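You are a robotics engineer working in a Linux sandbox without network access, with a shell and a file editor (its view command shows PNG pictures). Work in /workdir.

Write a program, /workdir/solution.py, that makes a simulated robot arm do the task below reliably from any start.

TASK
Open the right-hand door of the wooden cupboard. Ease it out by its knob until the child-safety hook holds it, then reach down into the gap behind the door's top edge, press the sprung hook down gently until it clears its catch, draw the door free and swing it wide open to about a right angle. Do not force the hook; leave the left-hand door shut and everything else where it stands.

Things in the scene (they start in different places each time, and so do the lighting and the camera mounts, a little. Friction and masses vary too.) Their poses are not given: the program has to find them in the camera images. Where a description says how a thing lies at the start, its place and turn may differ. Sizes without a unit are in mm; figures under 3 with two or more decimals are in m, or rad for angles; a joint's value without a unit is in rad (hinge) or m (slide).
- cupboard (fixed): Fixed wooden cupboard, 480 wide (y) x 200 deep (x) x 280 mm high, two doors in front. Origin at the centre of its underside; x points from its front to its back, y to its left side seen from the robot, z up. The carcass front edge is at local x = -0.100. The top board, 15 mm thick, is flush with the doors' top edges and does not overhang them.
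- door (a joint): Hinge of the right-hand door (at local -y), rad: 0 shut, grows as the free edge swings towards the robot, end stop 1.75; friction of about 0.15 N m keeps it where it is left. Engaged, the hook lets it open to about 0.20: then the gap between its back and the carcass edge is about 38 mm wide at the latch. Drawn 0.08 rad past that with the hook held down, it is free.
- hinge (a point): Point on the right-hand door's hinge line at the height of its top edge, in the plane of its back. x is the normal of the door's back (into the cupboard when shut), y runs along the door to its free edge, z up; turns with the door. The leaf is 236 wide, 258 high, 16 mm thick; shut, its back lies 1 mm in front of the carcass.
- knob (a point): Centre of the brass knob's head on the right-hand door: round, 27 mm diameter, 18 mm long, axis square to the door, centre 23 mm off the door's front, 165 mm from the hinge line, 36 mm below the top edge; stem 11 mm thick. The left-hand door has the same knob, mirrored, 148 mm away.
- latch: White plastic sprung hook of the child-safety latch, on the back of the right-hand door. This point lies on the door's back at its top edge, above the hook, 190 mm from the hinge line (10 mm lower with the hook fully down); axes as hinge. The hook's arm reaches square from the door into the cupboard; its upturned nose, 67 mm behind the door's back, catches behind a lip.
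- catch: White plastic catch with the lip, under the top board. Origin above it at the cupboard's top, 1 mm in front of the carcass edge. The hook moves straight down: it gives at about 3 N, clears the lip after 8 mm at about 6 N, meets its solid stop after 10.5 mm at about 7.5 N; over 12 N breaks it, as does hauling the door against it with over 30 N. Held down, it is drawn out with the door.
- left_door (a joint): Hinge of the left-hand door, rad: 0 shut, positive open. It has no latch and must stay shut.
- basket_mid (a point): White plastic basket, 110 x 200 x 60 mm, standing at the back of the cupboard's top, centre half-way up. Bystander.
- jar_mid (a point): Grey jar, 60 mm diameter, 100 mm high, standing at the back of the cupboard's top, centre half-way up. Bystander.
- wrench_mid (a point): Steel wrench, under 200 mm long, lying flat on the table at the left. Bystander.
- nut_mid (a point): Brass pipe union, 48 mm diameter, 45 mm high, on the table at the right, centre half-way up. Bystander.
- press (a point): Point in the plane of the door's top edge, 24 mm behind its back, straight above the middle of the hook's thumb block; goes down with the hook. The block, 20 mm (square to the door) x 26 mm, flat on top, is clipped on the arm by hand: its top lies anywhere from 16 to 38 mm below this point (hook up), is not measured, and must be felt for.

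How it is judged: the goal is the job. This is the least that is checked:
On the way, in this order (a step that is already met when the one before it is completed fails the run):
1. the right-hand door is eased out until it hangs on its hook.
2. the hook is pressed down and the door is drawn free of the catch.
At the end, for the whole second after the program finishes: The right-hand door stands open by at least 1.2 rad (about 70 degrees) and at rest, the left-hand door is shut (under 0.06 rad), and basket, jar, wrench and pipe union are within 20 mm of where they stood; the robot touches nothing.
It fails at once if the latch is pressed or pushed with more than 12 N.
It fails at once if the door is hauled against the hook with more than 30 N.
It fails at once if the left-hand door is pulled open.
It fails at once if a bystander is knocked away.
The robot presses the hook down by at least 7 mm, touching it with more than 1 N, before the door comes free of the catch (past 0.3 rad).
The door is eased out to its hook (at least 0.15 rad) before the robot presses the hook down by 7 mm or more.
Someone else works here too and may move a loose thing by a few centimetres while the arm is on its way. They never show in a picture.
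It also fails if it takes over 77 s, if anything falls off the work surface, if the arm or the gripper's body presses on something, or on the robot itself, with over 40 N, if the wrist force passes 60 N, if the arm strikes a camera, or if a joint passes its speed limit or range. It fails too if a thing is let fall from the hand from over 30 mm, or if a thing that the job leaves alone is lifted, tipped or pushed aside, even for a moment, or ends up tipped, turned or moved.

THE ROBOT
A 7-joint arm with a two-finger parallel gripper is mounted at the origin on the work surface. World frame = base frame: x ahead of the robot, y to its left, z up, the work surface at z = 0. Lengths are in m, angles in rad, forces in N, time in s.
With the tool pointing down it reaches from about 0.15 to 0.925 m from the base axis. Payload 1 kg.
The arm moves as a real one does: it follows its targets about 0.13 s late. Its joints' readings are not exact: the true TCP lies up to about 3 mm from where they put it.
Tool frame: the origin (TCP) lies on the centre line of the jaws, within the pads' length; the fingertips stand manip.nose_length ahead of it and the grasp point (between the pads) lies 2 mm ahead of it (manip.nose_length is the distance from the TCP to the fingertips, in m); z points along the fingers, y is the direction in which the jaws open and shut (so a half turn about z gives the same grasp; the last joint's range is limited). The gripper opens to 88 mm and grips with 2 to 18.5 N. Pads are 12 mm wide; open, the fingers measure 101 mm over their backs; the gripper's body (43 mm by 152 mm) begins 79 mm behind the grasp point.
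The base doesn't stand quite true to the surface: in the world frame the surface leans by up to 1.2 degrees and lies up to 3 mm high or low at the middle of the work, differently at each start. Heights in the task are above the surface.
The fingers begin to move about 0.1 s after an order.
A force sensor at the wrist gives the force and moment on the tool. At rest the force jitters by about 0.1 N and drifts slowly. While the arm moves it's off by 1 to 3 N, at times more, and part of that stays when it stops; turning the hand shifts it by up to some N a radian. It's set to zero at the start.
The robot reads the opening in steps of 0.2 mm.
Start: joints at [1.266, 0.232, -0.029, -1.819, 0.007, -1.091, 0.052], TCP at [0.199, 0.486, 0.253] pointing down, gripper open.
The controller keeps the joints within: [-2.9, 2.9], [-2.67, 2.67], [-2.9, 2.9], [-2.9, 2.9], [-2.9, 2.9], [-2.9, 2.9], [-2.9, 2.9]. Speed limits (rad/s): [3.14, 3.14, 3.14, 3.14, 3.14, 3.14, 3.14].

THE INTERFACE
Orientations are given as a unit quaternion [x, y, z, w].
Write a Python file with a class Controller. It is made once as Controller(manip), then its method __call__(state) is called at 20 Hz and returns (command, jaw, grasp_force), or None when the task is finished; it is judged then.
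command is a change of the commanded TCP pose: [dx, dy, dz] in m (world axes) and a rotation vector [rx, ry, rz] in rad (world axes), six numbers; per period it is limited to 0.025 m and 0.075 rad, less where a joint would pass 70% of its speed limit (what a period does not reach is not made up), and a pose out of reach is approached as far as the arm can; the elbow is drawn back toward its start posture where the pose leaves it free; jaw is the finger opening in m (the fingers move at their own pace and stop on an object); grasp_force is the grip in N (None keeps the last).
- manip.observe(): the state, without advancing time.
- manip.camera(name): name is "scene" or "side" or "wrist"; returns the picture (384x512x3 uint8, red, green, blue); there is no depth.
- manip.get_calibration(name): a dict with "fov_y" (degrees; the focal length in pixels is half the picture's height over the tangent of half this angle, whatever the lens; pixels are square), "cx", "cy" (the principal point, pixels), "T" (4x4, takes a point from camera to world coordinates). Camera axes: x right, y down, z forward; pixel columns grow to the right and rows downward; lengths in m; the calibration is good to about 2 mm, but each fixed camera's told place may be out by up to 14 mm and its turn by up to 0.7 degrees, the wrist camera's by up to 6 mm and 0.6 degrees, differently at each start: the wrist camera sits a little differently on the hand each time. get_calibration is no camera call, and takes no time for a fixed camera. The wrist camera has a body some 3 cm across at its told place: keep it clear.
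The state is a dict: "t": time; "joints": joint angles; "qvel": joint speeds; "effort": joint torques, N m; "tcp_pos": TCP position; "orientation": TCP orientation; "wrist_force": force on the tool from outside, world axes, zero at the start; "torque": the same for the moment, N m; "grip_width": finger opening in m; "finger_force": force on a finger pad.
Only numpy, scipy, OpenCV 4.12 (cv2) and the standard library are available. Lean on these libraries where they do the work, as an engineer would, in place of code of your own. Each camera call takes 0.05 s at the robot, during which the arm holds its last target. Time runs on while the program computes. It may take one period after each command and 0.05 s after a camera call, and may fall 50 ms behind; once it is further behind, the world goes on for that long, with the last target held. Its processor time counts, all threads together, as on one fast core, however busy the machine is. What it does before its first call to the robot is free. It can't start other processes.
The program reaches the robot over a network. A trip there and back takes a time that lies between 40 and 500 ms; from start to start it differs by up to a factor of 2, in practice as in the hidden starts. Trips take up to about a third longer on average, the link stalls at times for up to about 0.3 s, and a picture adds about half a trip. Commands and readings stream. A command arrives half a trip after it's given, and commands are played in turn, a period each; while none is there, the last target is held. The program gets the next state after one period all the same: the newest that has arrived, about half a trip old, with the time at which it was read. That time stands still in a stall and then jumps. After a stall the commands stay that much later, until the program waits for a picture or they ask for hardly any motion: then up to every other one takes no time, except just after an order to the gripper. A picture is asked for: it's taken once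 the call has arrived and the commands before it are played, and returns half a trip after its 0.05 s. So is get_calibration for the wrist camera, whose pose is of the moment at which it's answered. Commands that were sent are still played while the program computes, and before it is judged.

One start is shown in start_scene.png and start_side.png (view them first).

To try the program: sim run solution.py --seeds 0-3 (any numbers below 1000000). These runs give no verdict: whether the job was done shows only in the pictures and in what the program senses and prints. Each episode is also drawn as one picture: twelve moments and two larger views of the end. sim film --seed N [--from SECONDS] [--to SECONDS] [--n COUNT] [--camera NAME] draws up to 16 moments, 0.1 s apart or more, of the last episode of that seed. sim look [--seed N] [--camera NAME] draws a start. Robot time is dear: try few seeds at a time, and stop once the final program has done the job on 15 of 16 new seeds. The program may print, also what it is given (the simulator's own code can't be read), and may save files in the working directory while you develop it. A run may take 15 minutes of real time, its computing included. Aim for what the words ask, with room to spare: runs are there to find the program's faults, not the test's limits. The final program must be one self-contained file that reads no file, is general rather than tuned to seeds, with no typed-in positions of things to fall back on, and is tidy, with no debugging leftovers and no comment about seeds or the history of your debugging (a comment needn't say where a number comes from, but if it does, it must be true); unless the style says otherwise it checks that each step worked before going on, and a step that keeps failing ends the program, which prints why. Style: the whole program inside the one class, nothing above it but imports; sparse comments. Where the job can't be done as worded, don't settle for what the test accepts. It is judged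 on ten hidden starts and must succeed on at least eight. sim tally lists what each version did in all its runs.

View /workdir/start_scene.png

View /workdir/start_side.png

```bash
cd /workdir; ls -la; sim --help; sim run --help; sim look --help; sim film --help; nproc; python3 -V
```

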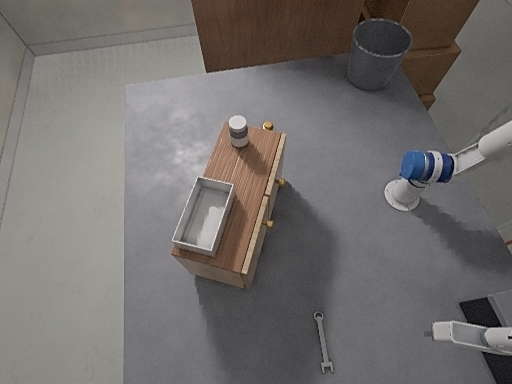

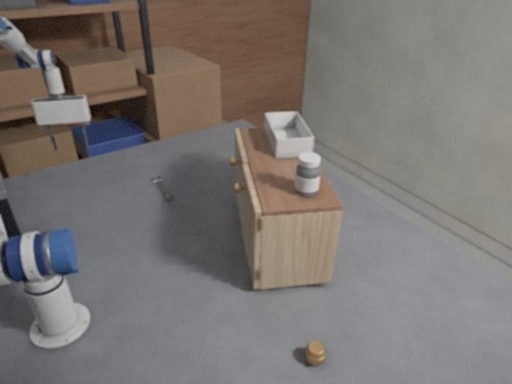

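```text
total 500
drwxr-xr-x  3 agent agent   4096 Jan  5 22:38 .
drwxr-xr-x 23 root  root    4096 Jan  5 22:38 ..
drwxr-xr-x  2 agent agent   4096 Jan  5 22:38 pics
-rw-r--r--  1 agent agent 252077 Jan  1  1970 start_scene.png
-rw-r--r--  1 agent agent 244271 Jan  1  1970 start_side.png
usage: sim [-h] {run,look,film,tally} ...

positional arguments:
  {run,look,film,tally}

options:
  -h, --help            show this help message and exit
usage: sim run [-h] [--seeds SEEDS] [--film] program

positional arguments:
  program

options:
  -h, --help     show this help message and exit
  --seeds SEEDS
  --film
usage: sim look [-h] [--seed SEED] [--camera CAMERA]

options:
  -h, --help       show this help message and exit
  --seed SEED
  --camera CAMERA
usage: sim film [-h] [--seed SEED] [--from START] [--to STOP] [--n N]
                [--camera CAMERA]

options:
  -h, --help       show this help message and exit
  --seed SEED
  --from START
  --to STOP
  --n N
  --camera CAMERA
4
Python 3.13.15
```

```bash
cd /workdir; for s in 1 2 3 4 5 6; do for c in scene side; do sim look --seed $s --camera $c; done; done; sim look --seed 1 --camera wrist; ls pics; sim tally
```

```text
picture: /workdir/pics/look_1.png
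picture: /workdir/pics/look_2.png
picture: /workdir/pics/look_3.png
picture: /workdir/pics/look_4.png
picture: /workdir/pics/look_5.png
picture: /workdir/pics/look_6.png
picture: /workdir/pics/look_7.png
picture: /workdir/pics/look_8.png
picture: /workdir/pics/look_9.png
picture: /workdir/pics/look_10.png
picture: /workdir/pics/look_11.png
picture: /workdir/pics/look_12.png
picture: /workdir/pics/look_13.png
look_1.png
look_10.png
look_11.png
look_12.png
look_13.png
look_2.png
look_3.png
look_4.png
look_5.png
look_6.png
look_7.png
look_8.png
look_9.png
no runs yet
```

```bash
cd /workdir; cat > mont.py <<'E'
import cv2,sys,numpy as np
out,n=sys.argv[1],int(sys.argv[2])
ims=[cv2.imread(f) for f in sys.argv[3:]]
while len(ims)%n: ims.append(ims[0]*0)
cv2.imwrite(out,np.vstack([np.hstack(ims[i:i+n]) for i in range(0,len(ims),n)]))
print(ims[0].shape)
E
python3 mont.py a.png 3 pics/look_{1,3,5,7,9,11}.png;python3 mont.py b.png 3 pics/look_{2,4,6,8,10,12}.png
```

View /workdir/a.png

View /workdir/b.png

View /workdir/pics/look_13.png

```text
(384, 512, 3)
(384, 512, 3)
```

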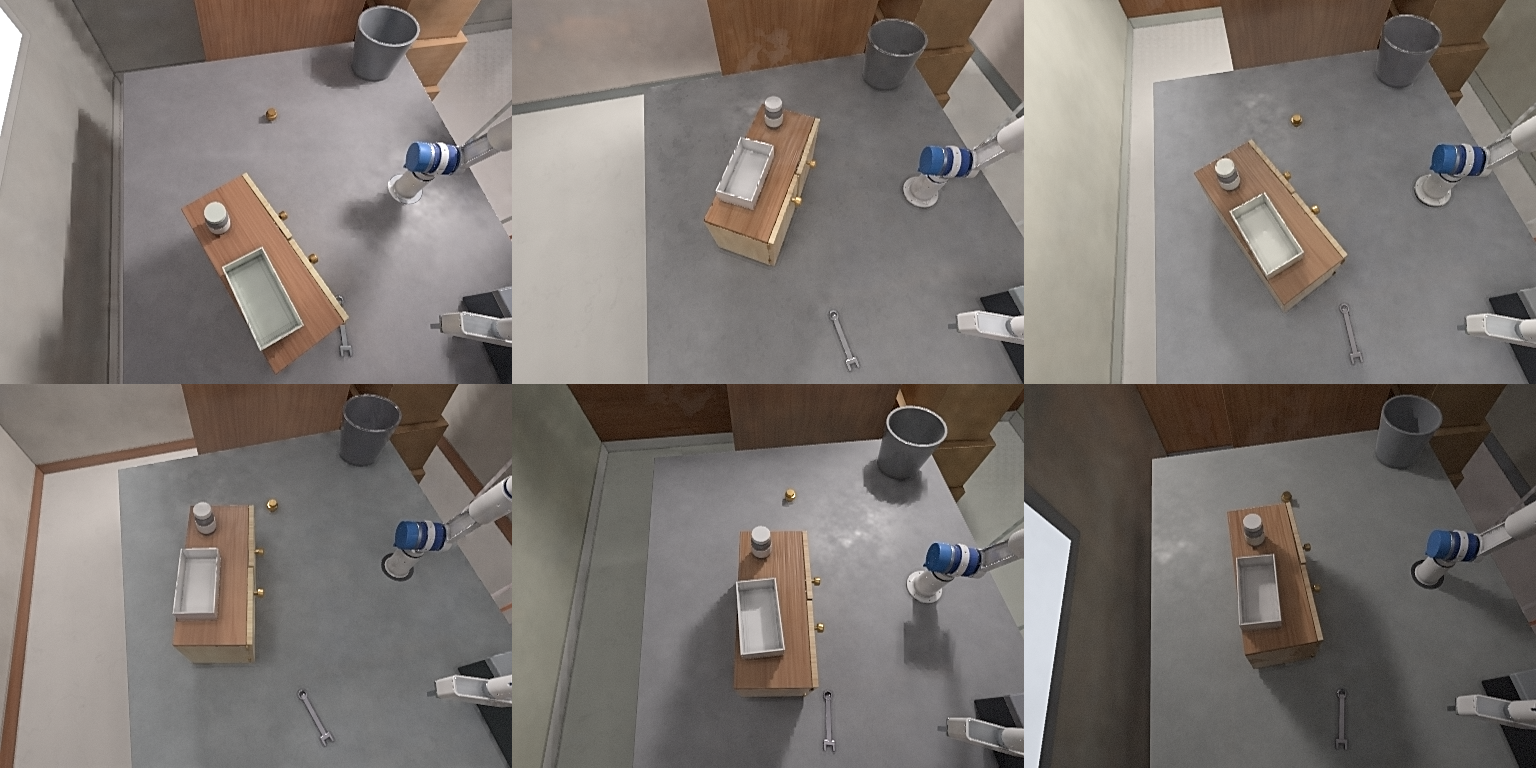

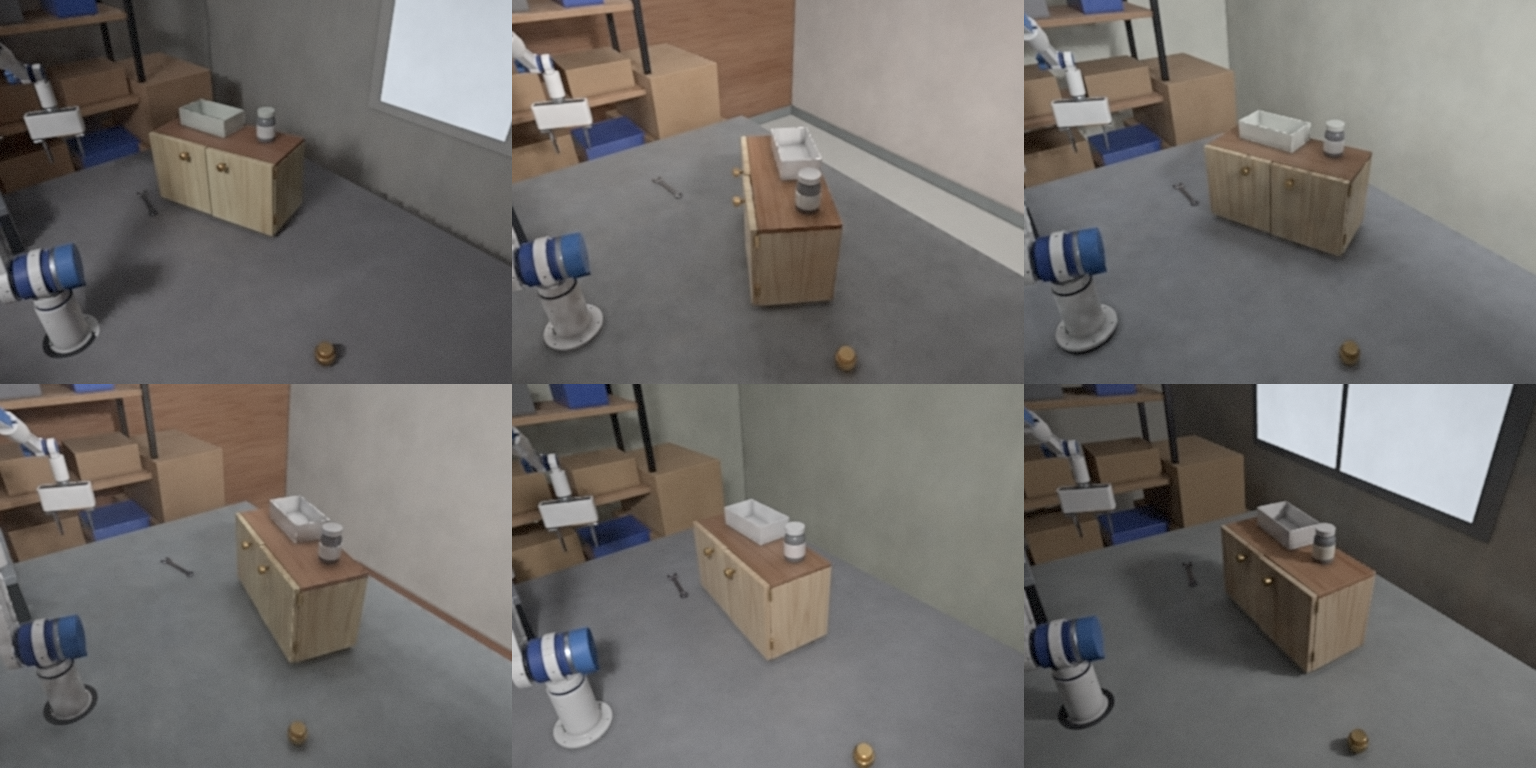

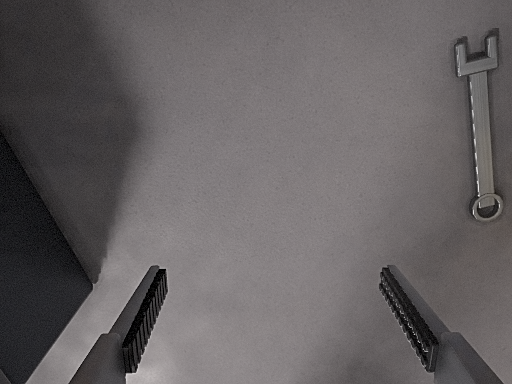

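```bash
cd /workdir; mkdir -p d; cat > probe.py <<'E'
import numpy as np, cv2, pickle, time, os
np.set_printoptions(precision=4,suppress=True)
class Controller:
    def __init__(s,m):
        s.m=m
        st=m.observe()
        D={'st':st}
        for c in ('scene','side','wrist'):
            D[c]=(m.camera(c),m.get_calibration(c))
        n=len([f for f in os.listdir('d') if f.startswith('start')])
        pickle.dump(D,open('d/start_%d.pkl'%(time.time_ns()//1000),'wb'))
        print(st,m.nose_length,[a for a in dir(m) if a[0]!='_'],m.observe()['t'])
        for c in ('scene','side','wrist'): print(c,D[c][1])
    def __call__(s,st): return None
E
time sim run probe.py --seeds 1-2; ls d
```

```text
seed 1: ran (1.81 s)
  peaks (forces smoothed over 0.04 s; joint_speed as a share of its limit): {'wrist_N': 0.01, 'joint_speed': 0.0}
  printed:
    {'t': 0.0, 'joints': array([ 1.2665,  0.2322, -0.0286, -1.8203,  0.0076, -1.091 ,  0.0521]), 'qvel': array([-0.0016, -0.    ,  0.0018,  0.0022,  0.0011,  0.0007,  0.001 ]), 'effort': array([ -0.187 , -10.7552,  -0.4521,   5.8615,  -0.2307,   0.0304,
             0.0039]), 'tcp_pos': array([0.1983, 0.4856, 0.2518]), 'orientation': array([ 0.8301,  0.5576, -0.0008,  0.0005]), 'wrist_force': array([0., 0., 0.]), 'torque': array([ 0.002 , -0.0047,  0.0014]), 'finger_force': 0.0, 'grip_width': 0.08806800000000001} 0.014 ['Unreachable', 'camera', 'get_calibration', 'nose_length', 'observe'] 0.475
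    scene {'fov_y': 65.53339964000166, 'cx': 260.56637599988227, 'cy': 190.24548206262705, 'T': array([[-0.9812,  0.166 , -0.0985,  0.6869],
           [ 0.1922,  0.8884, -0.417 ,  0.3935],
           [ 0.0182, -0.4281, -0.9036,  1.0547],
           [ 0.    ,  0.    ,  0.    ,  1.    ]])}
    side {'fov_y': 51.267134100351285, 'cx': 260.00916370659684, 'cy': 189.64204913216616, 'T': array([[ 0.7883, -0.3659,  0.4946,  0.014 ],
           [-0.6141, -0.4198,  0.6683, -0.8195],
           [-0.0369, -0.8306, -0.5557,  0.85  ],
           [ 0.    ,  0.    ,  0.    ,  1.    ]])}
    wrist {'fov_y': 52.08649599947746, 'cx': 255.40869093936422, 'cy': 193.3843961590484, 'T': array([[ 0.9259, -0.3604, -0.1133,  0.2184],
           [-0.3778, -0.8833, -0.2776,  0.5643],
           [-0.    ,  0.2998, -0.954 ,  0.3855],
           [ 0.    ,  0.    ,  0.    ,  1.    ]])}
seed 2: ran (2.07 s)
  peaks (forces smoothed over 0.04 s; joint_speed as a share of its limit): {'wrist_N': 0.01, 'joint_speed': 0.0}
  printed:
    {'t': 0.0, 'joints': array([ 1.2665,  0.2315, -0.0286, -1.8194,  0.0076, -1.0907,  0.0521]), 'qvel': array([ 0.0011,  0.0004,  0.0009, -0.001 ,  0.0009,  0.0003,  0.0001]), 'effort': array([  0.0119, -13.4008,  -0.3935,   6.5625,  -0.2181,   0.0041,
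            -0.0007]), 'tcp_pos': array([0.1984, 0.4861, 0.2525]), 'orientation': array([ 0.8301,  0.5576, -0.    , -0.0001]), 'wrist_force': array([0., 0., 0.]), 'torque': array([ 0.0005,  0.0027, -0.0015]), 'finger_force': 0.0, 'grip_width': 0.08806800000000001} 0.014 ['Unreachable', 'camera', 'get_calibration', 'nose_length', 'observe'] 0.725
    scene {'fov_y': 65.53339964000166, 'cx': 260.56637599988227, 'cy': 190.24548206262705, 'T': array([[-0.9779,  0.1925, -0.0815,  0.676 ],
           [ 0.2087,  0.8769, -0.433 ,  0.409 ],
           [-0.0118, -0.4404, -0.8977,  1.0865],
           [ 0.    ,  0.    ,  0.    ,  1.    ]])}
    side {'fov_y': 51.267134100351285, 'cx': 260.00916370659684, 'cy': 189.64204913216616, 'T': array([[ 0.7888, -0.3289,  0.5193, -0.0046],
           [-0.6147, -0.4297,  0.6615, -0.8234],
           [ 0.0056, -0.841 , -0.5411,  0.8491],
           [ 0.    ,  0.    ,  0.    ,  1.    ]])}
    wrist {'fov_y': 52.08649599947746, 'cx': 255.40869093936422, 'cy': 193.3843961590484, 'T': array([[ 0.9259, -0.3606, -0.1127,  0.2185],
           [-0.3778, -0.8838, -0.2758,  0.5646],
           [-0.0001,  0.2979, -0.9546,  0.3864],
           [ 0.    ,  0.    ,  0.    ,  1.    ]])}
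2 run
start_1799213746187270.pkl
start_1799213746356602.pkl

real	0m3.398s
user	0m0.036s
sys	0m0.017s
```

```bash
cd /workdir; sed -i '/print(/d' probe.py; sim run probe.py --seeds 3-10 | grep seed; cat > coarse.py <<'E'
import numpy as np,cv2,pickle,glob,time
def proj(cal,P):
    T=cal['T'];c=(P-T[:3,3])@T[:3,:3];f=192/np.tan(np.radians(cal['fov_y'])/2)
    return c[...,:2]/c[...,2:]*f+[cal['cx'],cal['cy']]
out=[];W=[]
for f in sorted(glob.glob('d/start*')):
    D=pickle.load(open(f,'rb'));im,cal=D['scene']
    X,Y=np.meshgrid(np.arange(.15,1.0,.004),np.arange(-.6,.6,.004))
    uv=proj(cal,np.dstack([X,Y,X*0+.28])).astype(np.float32)
    r=cv2.remap(im,uv,None,cv2.INTER_LINEAR)
    g=cv2.GaussianBlur(r.astype(np.float32),(0,0),1)
    red=(g[...,0]-g[...,1])/(g[...,0]+g[...,1]+10)
    out.append(np.vstack([r[...,::-1],cv2.applyColorMap(np.clip(red*1000,0,255).astype(np.uint8),cv2.COLORMAP_JET)]))
    W.append(D['wrist'][0][234:,:,::-1])
cv2.imwrite('a.png',np.vstack([np.hstack(out[:5]),np.hstack(out[5:10])]))
cv2.imwrite('b.png',cv2.resize(np.hstack([np.vstack(W[:5]),np.vstack(W[5:10])]),None,fx=1.5,fy=1.5))
E
python3 coarse.py
```

View /workdir/a.png

View /workdir/b.png

```text
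seed 3: ran (2.07 s)
seed 4: ran (2.09 s)
seed 5: ran (2.15 s)
seed 6: ran (1.87 s)
seed 7: ran (1.94 s)
seed 8: ran (1.89 s)
seed 9: ran (2.0 s)
seed 10: ran (1.86 s)
```

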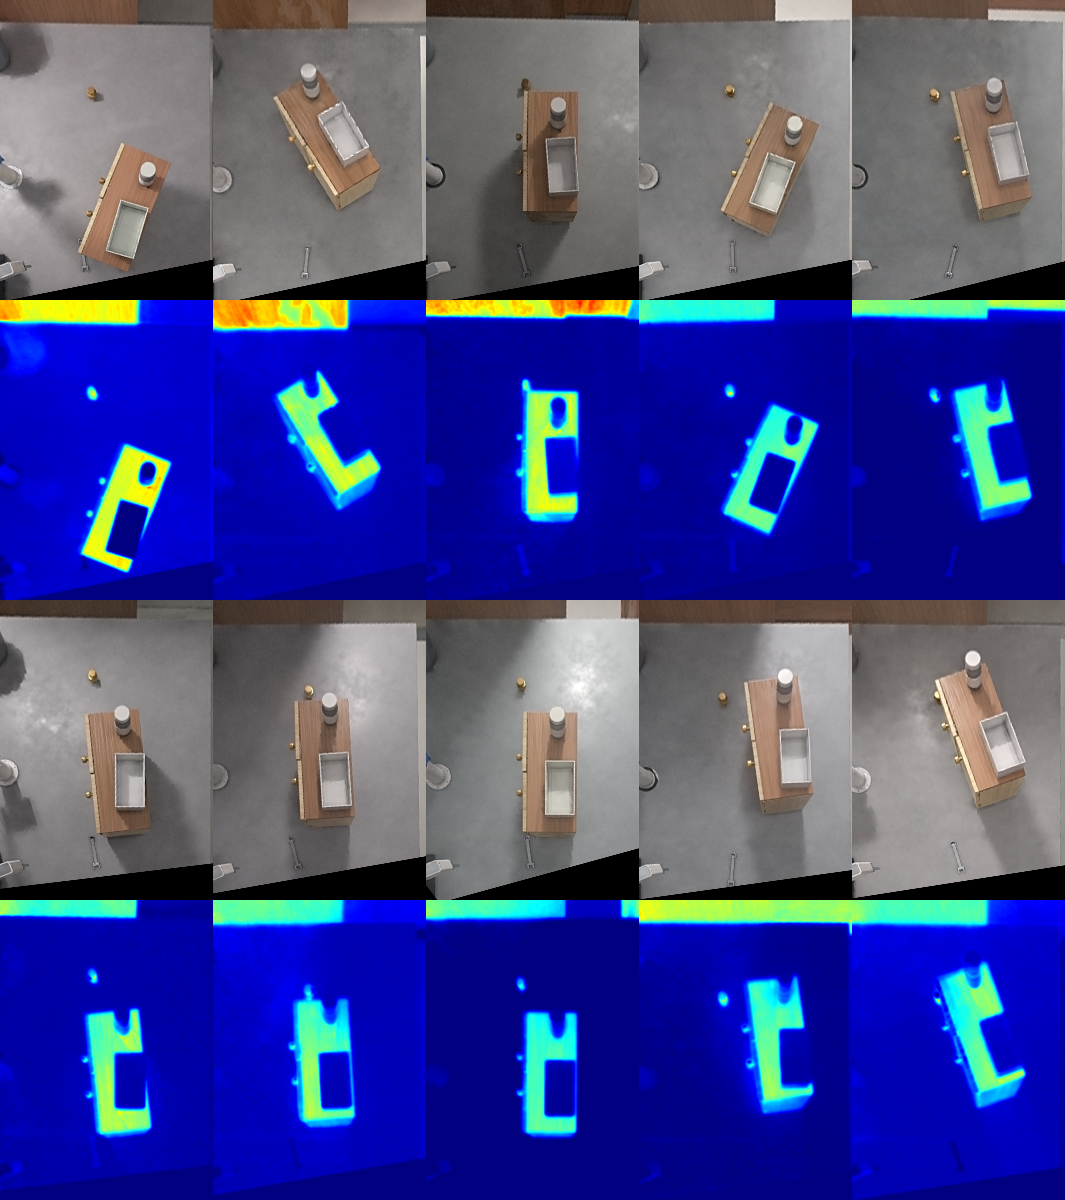

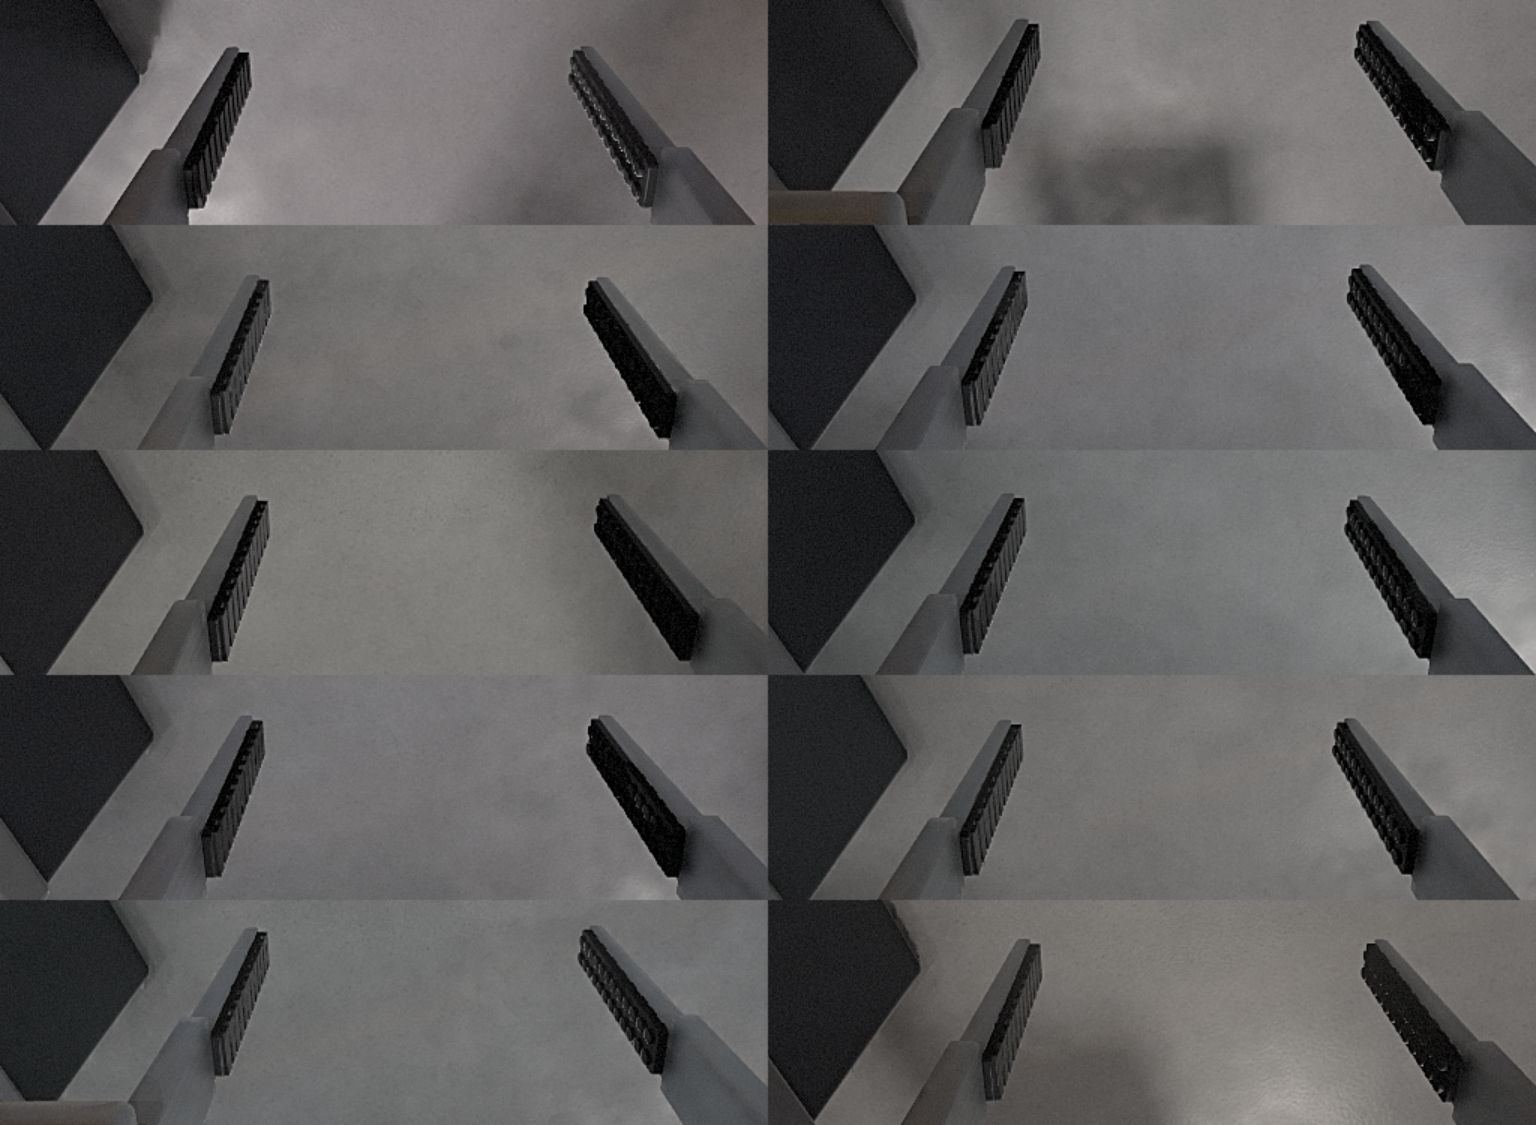

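```bash
cd /workdir; cat > survey.py <<'E'
import numpy as np, cv2, pickle, time
from scipy.spatial.transform import Rotation as Rot
np.set_printoptions(precision=4,suppress=True,linewidth=160)
class Controller:
    def __init__(self,m):
        cv2.setNumThreads(1)
        self.manip=m; self.state=m.observe()
        self.pos=self.state['tcp_pos'].copy(); self.rot=Rot.from_quat(self.state['orientation'])
        self.jaw=.088; self.job=self.run(); self.shots=[]
    def __call__(self,st):
        self.state=st
        c=next(self.job,None)
        return None if c is None else (c,self.jaw,5)
    def step(self,p,r):
        c=np.r_[p-self.pos,(r*self.rot.inv()).as_rotvec()]; self.pos,self.rot=p,r; return c
    def wait(self,t):
        for _ in range(round(t*20)): yield np.zeros(6)
    def move(self,p,yaw,v=.25):
        r=Rot.from_euler('xz',[np.pi,yaw]);p0,r0=self.pos,self.rot;w=(r*r0.inv()).as_rotvec()
        n=int(20*max(.5,1.5*np.linalg.norm(p-p0)/v,1.5*np.linalg.norm(w)/1.1))
        for s in np.linspace(0,1,n+1)[1:]:
            s=s*s*(3-2*s); yield self.step(p0+s*(p-p0),Rot.from_rotvec(w*s)*r0)
    def shot(self,c='wrist'):
        yield from self.wait(.6)
        im=self.manip.camera(c);cal=self.manip.get_calibration(c);st=self.manip.observe()
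        self.shots.append((im,cal,st));print(st['t'],st['joints'],st['tcp_pos']-self.pos,(Rot.from_quat(st['orientation'])*self.rot.inv()).as_rotvec(),st['wrist_force'])
    def coarse(self):
        im=self.manip.camera('scene');cal=self.manip.get_calibration('scene')
        T=cal['T'];f=192/np.tan(np.radians(cal['fov_y'])/2)
        h=.005
        X,Y=np.meshgrid(np.arange(.1,1.2,h),np.arange(-.7,.7,h))
        c=(np.dstack([X,Y,X*0+.28])-T[:3,3])@T[:3,:3]
        uv=(c[...,:2]/c[...,2:]*f+[cal['cx'],cal['cy']]).astype(np.float32)
        g=cv2.remap(cv2.GaussianBlur(im,(0,0),1),uv,None,1).astype(np.float32)
        red=(g[...,0]-g[...,1])/(g[...,0]+g[...,1]+10)
        red=np.clip((red-np.median(red))/.1,0,1)
        U,V=np.meshgrid(*[np.arange(-60,61)*h]*2);best=(-1e9,)
        for a in np.radians(np.arange(-50,51,2)):
            x=U*np.cos(a)+V*np.sin(a);y=-U*np.sin(a)+V*np.cos(a)
            d=np.maximum(abs(x+.008)-.108,abs(y)-.24)
            k=np.where(d<0,np.where(x<-.02,1,.5),np.where(d<.03,-1,0)).astype(np.float32)
            s=cv2.filter2D(red-.3,-1,k/k[k>0].sum(),borderType=0);i=np.unravel_index(s.argmax(),s.shape)
            best=max(best,(s[i],X[i],Y[i],a))
        print(best);return best[1:]
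    def run(self):
        yield from self.shot()
        x,y,a=self.coarse()
        L=lambda *p:Rot.from_euler('z',a).apply(p)+[x,y,0]
        for j in (.04,0):
            self.jaw=j;yield from self.wait(.7);yield from self.shot()
        self.jaw=.088
        yield from self.move(np.r_[self.pos[:2],.42],1.0)
        yield from self.move(L(-.19,-.03,.44),a)
        yield from self.shot()
        yield from self.move(L(-.19,-.05,.33),a)
        yield from self.shot()
        yield from self.move(L(-.14,-.074,.32),a)
        yield from self.shot()
        pickle.dump(((x,y,a),self.shots),open('d/sv_%.3f.pkl'%a,'wb'))
E
sim run survey.py --seeds 1-3; python3 -c "
import pickle,glob,cv2,numpy as np
S=[pickle.load(open(f,'rb'))[1] for f in sorted(glob.glob('d/sv*'))]
cv2.imwrite('a.png',np.vstack([np.hstack([s[i][0][...,::-1] for i in (3,4,5)]) for s in S]))
cv2.imwrite('b.png',cv2.resize(np.vstack([S[0][i][0][244:,:,::-1] for i in (0,1,2)]),None,fx=3,fy=3,interpolation=cv2.INTER_CUBIC))"
```

View /workdir/a.png

View /workdir/b.png

```text
seed 1: ran (12.95 s, 0.18 s of it while the program computed)
  peaks (forces smoothed over 0.04 s; joint_speed as a share of its limit): {'wrist_N': 0.47, 'joint_speed': 0.17}
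  printed:
    0.8083 [ 1.2665  0.2322 -0.0286 -1.8203  0.0076 -1.091   0.0521] [ 0.  0. -0.] [ 0. -0. -0.] [0.0201 0.011  0.0398]
    (np.float32(0.55633414), np.float64(0.6600000000000005), np.float64(0.23500000000000087), np.float64(0.3839724354387525))
    2.7 [ 1.2665  0.2322 -0.0286 -1.8203  0.0076 -1.091   0.0521] [ 0. -0.  0.] [ 0. -0. -0.] [-0.0473  0.0601  0.0538]
    4.2333 [ 1.2665  0.2322 -0.0286 -1.8203  0.0076 -1.091   0.0521] [-0. -0.  0.] [ 0. -0.  0.] [-0.0041 -0.0687  0.0824]
    8.8083 [ 0.54    0.141  -0.2408 -1.5076  0.0338 -1.4952 -0.0853] [0.0003 0.0006 0.0008] [ 0.0007 -0.0017  0.0003] [-3.2451 -0.6266  0.0429]
    10.2917 [ 0.4446  0.1782 -0.1776 -1.7075  0.0331 -1.2572 -0.1245] [0.0003 0.0005 0.0006] [ 0.0006 -0.0015  0.0002] [-3.0849 -0.8571  0.0205]
    11.6167 [ 0.3489  0.2734 -0.1156 -1.6078  0.033  -1.26   -0.1567] [0.0005 0.0006 0.001 ] [ 0.0008 -0.0021  0.0003] [-3.3076 -0.7916 -0.0951]
seed 2: ran (14.07 s, 0.19 s of it while the program computed)
  peaks (forces smoothed over 0.04 s; joint_speed as a share of its limit): {'wrist_N': 0.51, 'joint_speed': 0.17}
  printed:
    0.9333 [ 1.2665  0.2315 -0.0286 -1.8194  0.0076 -1.0907  0.0521] [0. 0. 0.] [ 0. -0. -0.] [-0.1142 -0.0174  0.038 ]
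    (np.float32(0.4781534), np.float64(0.6150000000000004), np.float64(-0.0699999999999994), np.float64(-0.5585053606381855))
    2.9417 [ 1.2665  0.2315 -0.0286 -1.8194  0.0076 -1.0907  0.0521] [0. 0. 0.] [ 0. -0. -0.] [-0.0453 -0.0582 -0.0692]
    4.5583 [ 1.2665  0.2315 -0.0286 -1.8194  0.0076 -1.0907  0.0521] [0. 0. 0.] [ 0. -0. -0.] [-0.011  -0.0728  0.0809]
    9.7333 [ 0.4171  0.001  -0.3269 -1.6521  0.0003 -1.4886  0.6488] [ 0.0001 -0.0001  0.0001] [-0.0001  0.0001 -0.0002] [-2.4116 -0.7338  0.0076]
    11.2917 [ 0.3003  0.0177 -0.2541 -1.8824  0.0046 -1.2426  0.603 ] [ 0.0001 -0.     -0.0001] [-0.0001  0.0005  0.0003] [-2.2829 -0.6414  0.1628]
    12.7167 [ 0.1515  0.0866 -0.224  -1.8353  0.0204 -1.2216  0.4797] [ 0.0003 -0.      0.0002] [-0.0001 -0.0003  0.0002] [-2.2671 -0.6977  0.0799]
seed 3: ran (14.72 s, 0.17 s of it while the program computed)
  peaks (forces smoothed over 0.04 s; joint_speed as a share of its limit): {'wrist_N': 0.66, 'joint_speed': 0.17}
  printed:
    0.8917 [ 1.2665  0.2322 -0.0286 -1.8203  0.0076 -1.0907  0.0521] [0. 0. 0.] [ 0. -0.  0.] [-0.0552 -0.005  -0.0303]
    (np.float32(0.50336117), np.float64(0.6800000000000005), np.float64(0.07500000000000073), np.float64(0.4188790204786391))
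    2.9583 [ 1.2665  0.2322 -0.0287 -1.8203  0.0076 -1.0907  0.0521] [ 0. -0.  0.] [-0. -0.  0.] [-0.008  -0.0721  0.056 ]
    4.6167 [ 1.2665  0.2322 -0.0286 -1.8203  0.0076 -1.0907  0.0521] [0. 0. 0.] [ 0. -0. -0.] [-0.0862 -0.0554 -0.0472]
    10.2333 [ 0.252   0.1612 -0.2903 -1.4882  0.0467 -1.4977 -0.457 ] [0.0001 0.0003 0.0008] [ 0.0006 -0.0012  0.0001] [ 0.3304 -1.0403 -0.1402]
    11.9083 [ 0.1401  0.2064 -0.2028 -1.6755  0.044  -1.2628 -0.4907] [0.0002 0.0003 0.0007] [ 0.0006 -0.0013  0.    ] [ 0.3226 -0.9241 -0.3265]
    13.3667 [ 0.0616  0.3015 -0.1197 -1.5715  0.0378 -1.2694 -0.4829] [0.0003 0.0004 0.0009] [ 0.0006 -0.0015  0.0001] [ 0.257  -0.8738 -0.2448]
seed 1 drawn, picture: /workdir/pics/film_13_1.png
seed 2 drawn, picture: /workdir/pics/film_13_2.png
seed 3 drawn, picture: /workdir/pics/film_13_3.png
3 run
```

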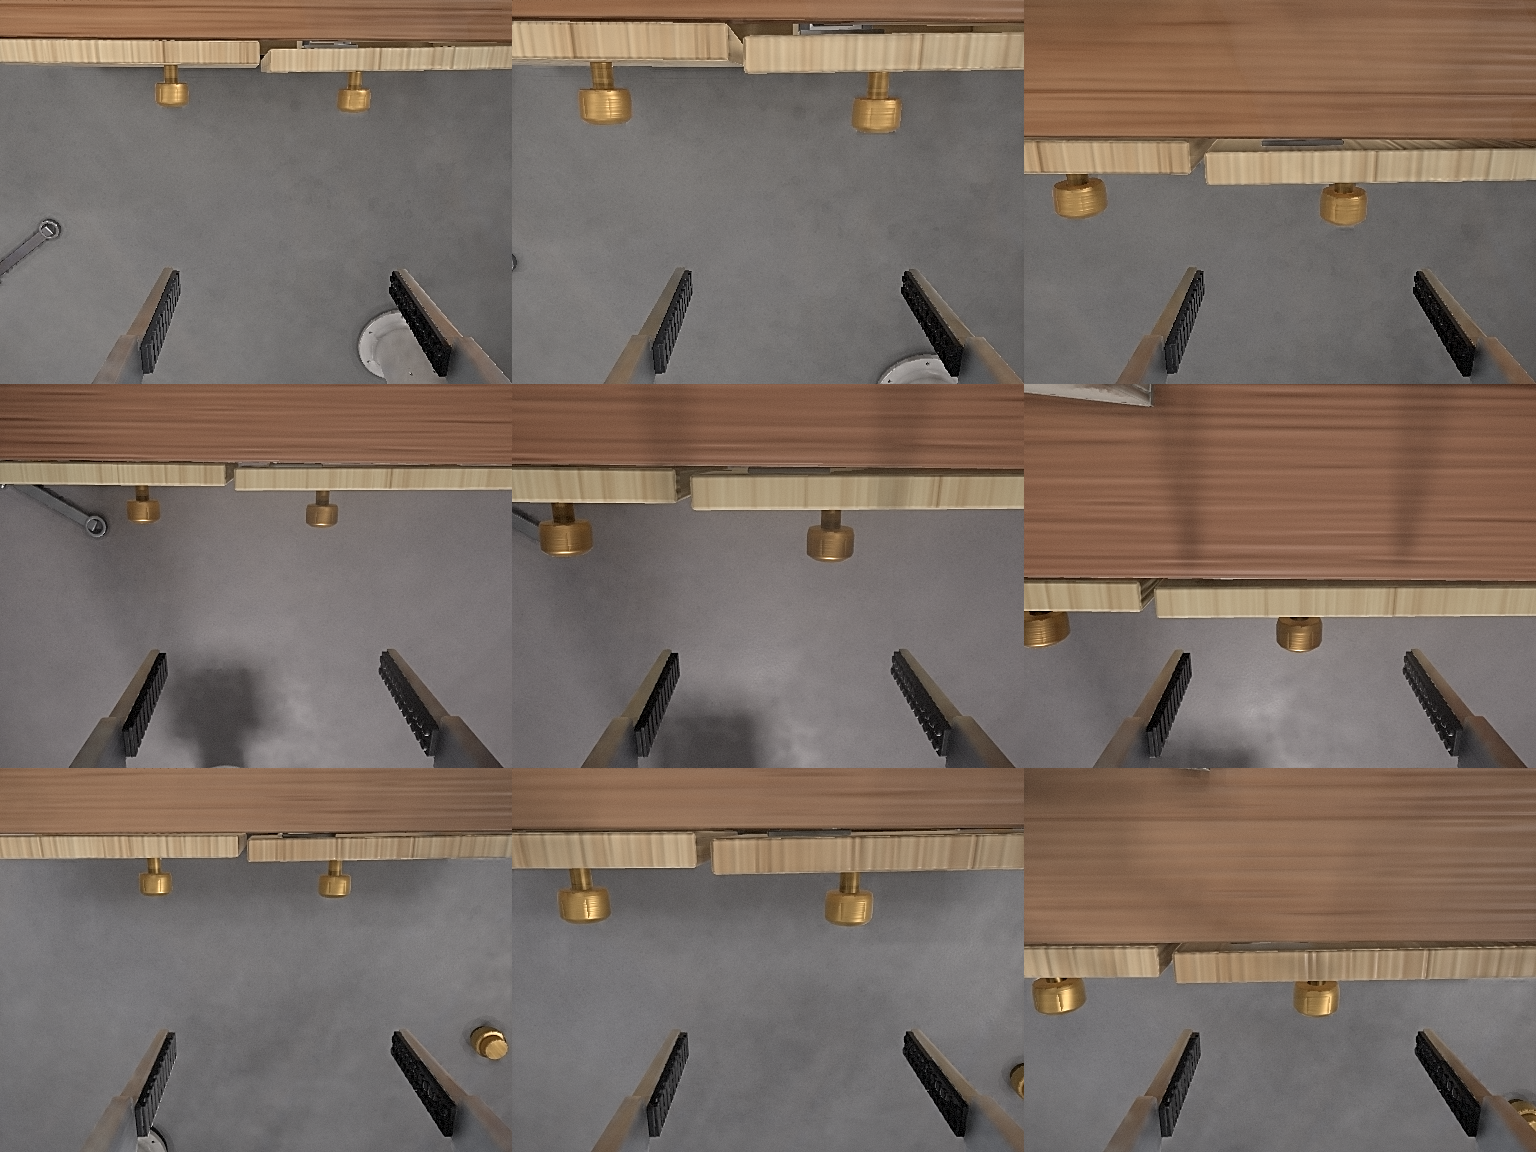

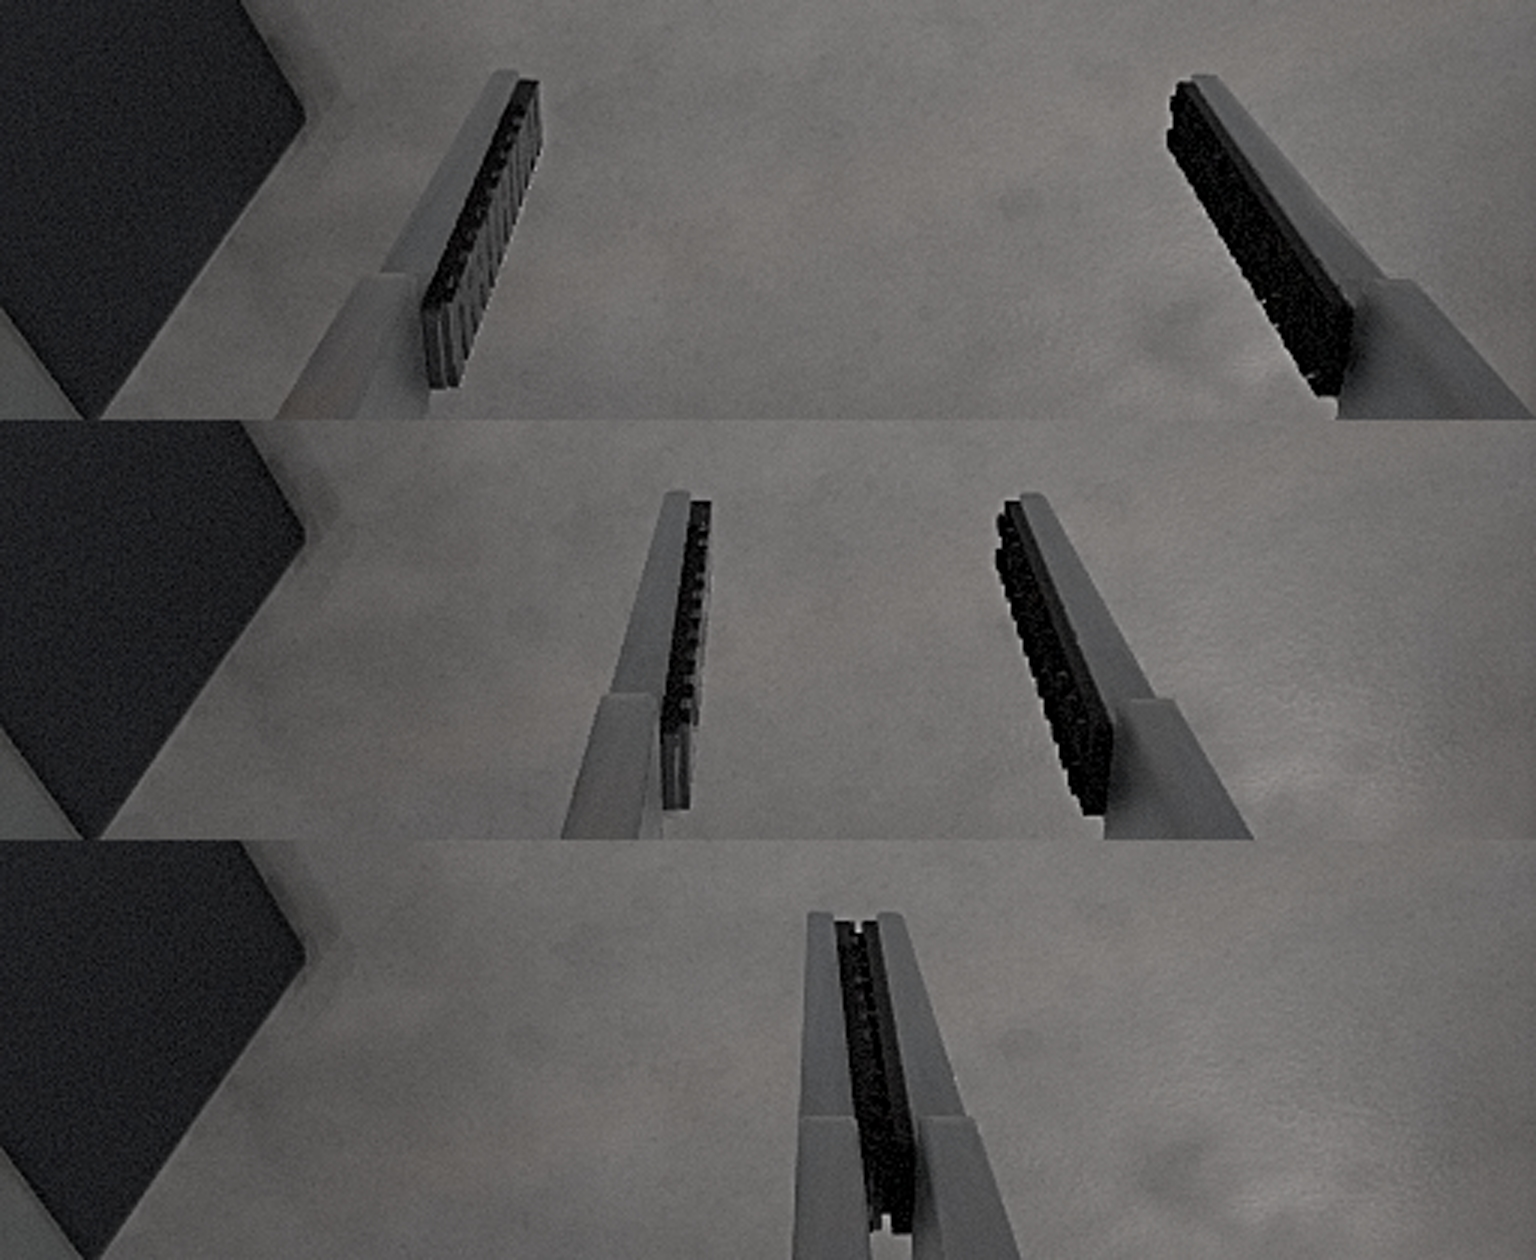

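```bash
cd /workdir; cat > an.py <<'E'
import numpy as np,cv2,pickle,glob
from scipy.spatial.transform import Rotation as Rot
from scipy import ndimage as ni
np.set_printoptions(precision=4,suppress=True,linewidth=160)
for f in sorted(glob.glob('d/sv*')):
  for im,cal,st in pickle.load(open(f,'rb'))[1][3:]:
    F=192/np.tan(np.radians(cal['fov_y'])/2)
    g=im.astype(np.float32).mean(2)
    # curvature of wood grain in top rows
    best=[]
    u=np.arange(5,507.);xn=(u-cal['cx'])/F
    gy=ni.gaussian_filter(g,(.8,1),order=(1,0))
    for c in np.arange(-16,16,.5):
      for s in np.arange(-12,12,.5):
        v=np.arange(12,30.)[:,None]+s*xn+c*xn**2
        best.append(((ni.map_coordinates(gy,[v,u+0*v],order=1).mean(1)**2).sum(),c,s))
    b=max(best);print(f,b,'k1',b[1]/(21-cal['cy']))
for f in sorted(glob.glob('d/start*')):
    D=pickle.load(open(f,'rb'));im,cal=D['wrist'];st=D['st']
    H=np.eye(4);H[:3,:3]=Rot.from_quat(st['orientation']).as_matrix();H[:3,3]=st['tcp_pos']
    M=np.linalg.inv(H)@cal['T']
    g=cv2.GaussianBlur(im.astype(np.float32).mean(2),(0,0),.7)
    o=[]
    for s in (-1,1):
        c=(np.array([.006,s*.0455,.0135])-M[:3,3])@M[:3,:3];uv=c[:2]/c[2]*F+[cal['cx'],cal['cy']]
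        u0,v0=uv.astype(int)-[40,30];w=g[v0:v0+80,u0:u0+80]
        l,n=ni.label(w<.5*np.median(w));m=l==np.bincount(l[l>0]).argmax()
        v,u=np.nonzero(m);o+=[np.array([u[v<=v.min()+2].mean()+u0,v.min()-.5+v0])-uv]
    print(M[:3,3],Rot.from_matrix(M[:3,:3]).as_rotvec(),o,o[1]-o[0])
E
python3 an.py
```

```text
d/sv_-0.559.pkl (np.float32(114.939064), np.float64(11.5), np.float64(-12.0)) k1 -0.06671137444127867
d/sv_-0.559.pkl (np.float32(1850.4424), np.float64(10.0), np.float64(11.0)) k1 -0.0580098908185032
d/sv_-0.559.pkl (np.float32(19.006348), np.float64(-3.5), np.float64(-12.0)) k1 0.02030346178647612
d/sv_0.384.pkl (np.float32(44.175053), np.float64(13.5), np.float64(4.0)) k1 -0.07831335260497932
d/sv_0.384.pkl (np.float32(35.091682), np.float64(0.0), np.float64(0.0)) k1 -0.0
d/sv_0.384.pkl (np.float32(127.751045), np.float64(-9.0), np.float64(6.5)) k1 0.05220890173665288
d/sv_0.419.pkl (np.float32(30.562925), np.float64(-4.0), np.float64(-4.0)) k1 0.023203956327401278
d/sv_0.419.pkl (np.float32(21.190018), np.float64(-4.0), np.float64(8.0)) k1 0.023203956327401278
d/sv_0.419.pkl (np.float32(35.221592), np.float64(-5.0), np.float64(1.0)) k1 0.0290049454092516
[ 0.0803 -0.0111 -0.1339] [-0.2376 -0.2375  1.5574] [array([-11.0184,  10.0156]), array([-6.2756,  8.9568])] [ 4.7429 -1.0587]
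[ 0.0803 -0.0111 -0.1339] [-0.2375 -0.2374  1.5574] [array([ 2.4708, 12.0022]), array([ 3.5649, 12.944 ])] [1.0941 0.9418]
[ 0.0803 -0.0111 -0.1339] [-0.2376 -0.2375  1.5574] [array([1.3047, 9.0241]), array([10.7421,  6.9646])] [ 9.4375 -2.0594]
[ 0.0803 -0.0111 -0.1339] [-0.2376 -0.2375  1.5574] [array([-1.6868,  6.0165]), array([5.2195, 4.9572])] [ 6.9063 -1.0593]
[ 0.0803 -0.0111 -0.1339] [-0.2376 -0.2375  1.5574] [array([ 1.1438, -2.9832]), array([ 0.0914, -5.041 ])] [-1.0524 -2.0578]
[ 0.0803 -0.0111 -0.1339] [-0.2375 -0.2374  1.5574] [array([ 3.4625, -9.0082]), array([  6.8232, -10.0661])] [ 3.3608 -1.0579]
[ 0.0803 -0.0111 -0.1339] [-0.2376 -0.2375  1.5574] [array([-5.6859,  6.0209]), array([0.718 , 2.9616])] [ 6.4038 -3.0594]
[ 0.0803 -0.0111 -0.1339] [-0.2376 -0.2375  1.5574] [array([-6.0069,  7.0208]), array([-1.0984,  7.9604])] [4.9084 0.9397]
[ 0.0803 -0.0111 -0.1339] [-0.2375 -0.2374  1.5574] [array([-8.0217,  7.9985]), array([-8.7217,  4.9397])] [-0.7    -3.0588]
[ 0.0803 -0.0111 -0.1339] [-0.2376 -0.2375  1.5574] [array([4.3141, 4.9825]), array([10.7559,  3.9251])] [ 6.4418 -1.0574]
```

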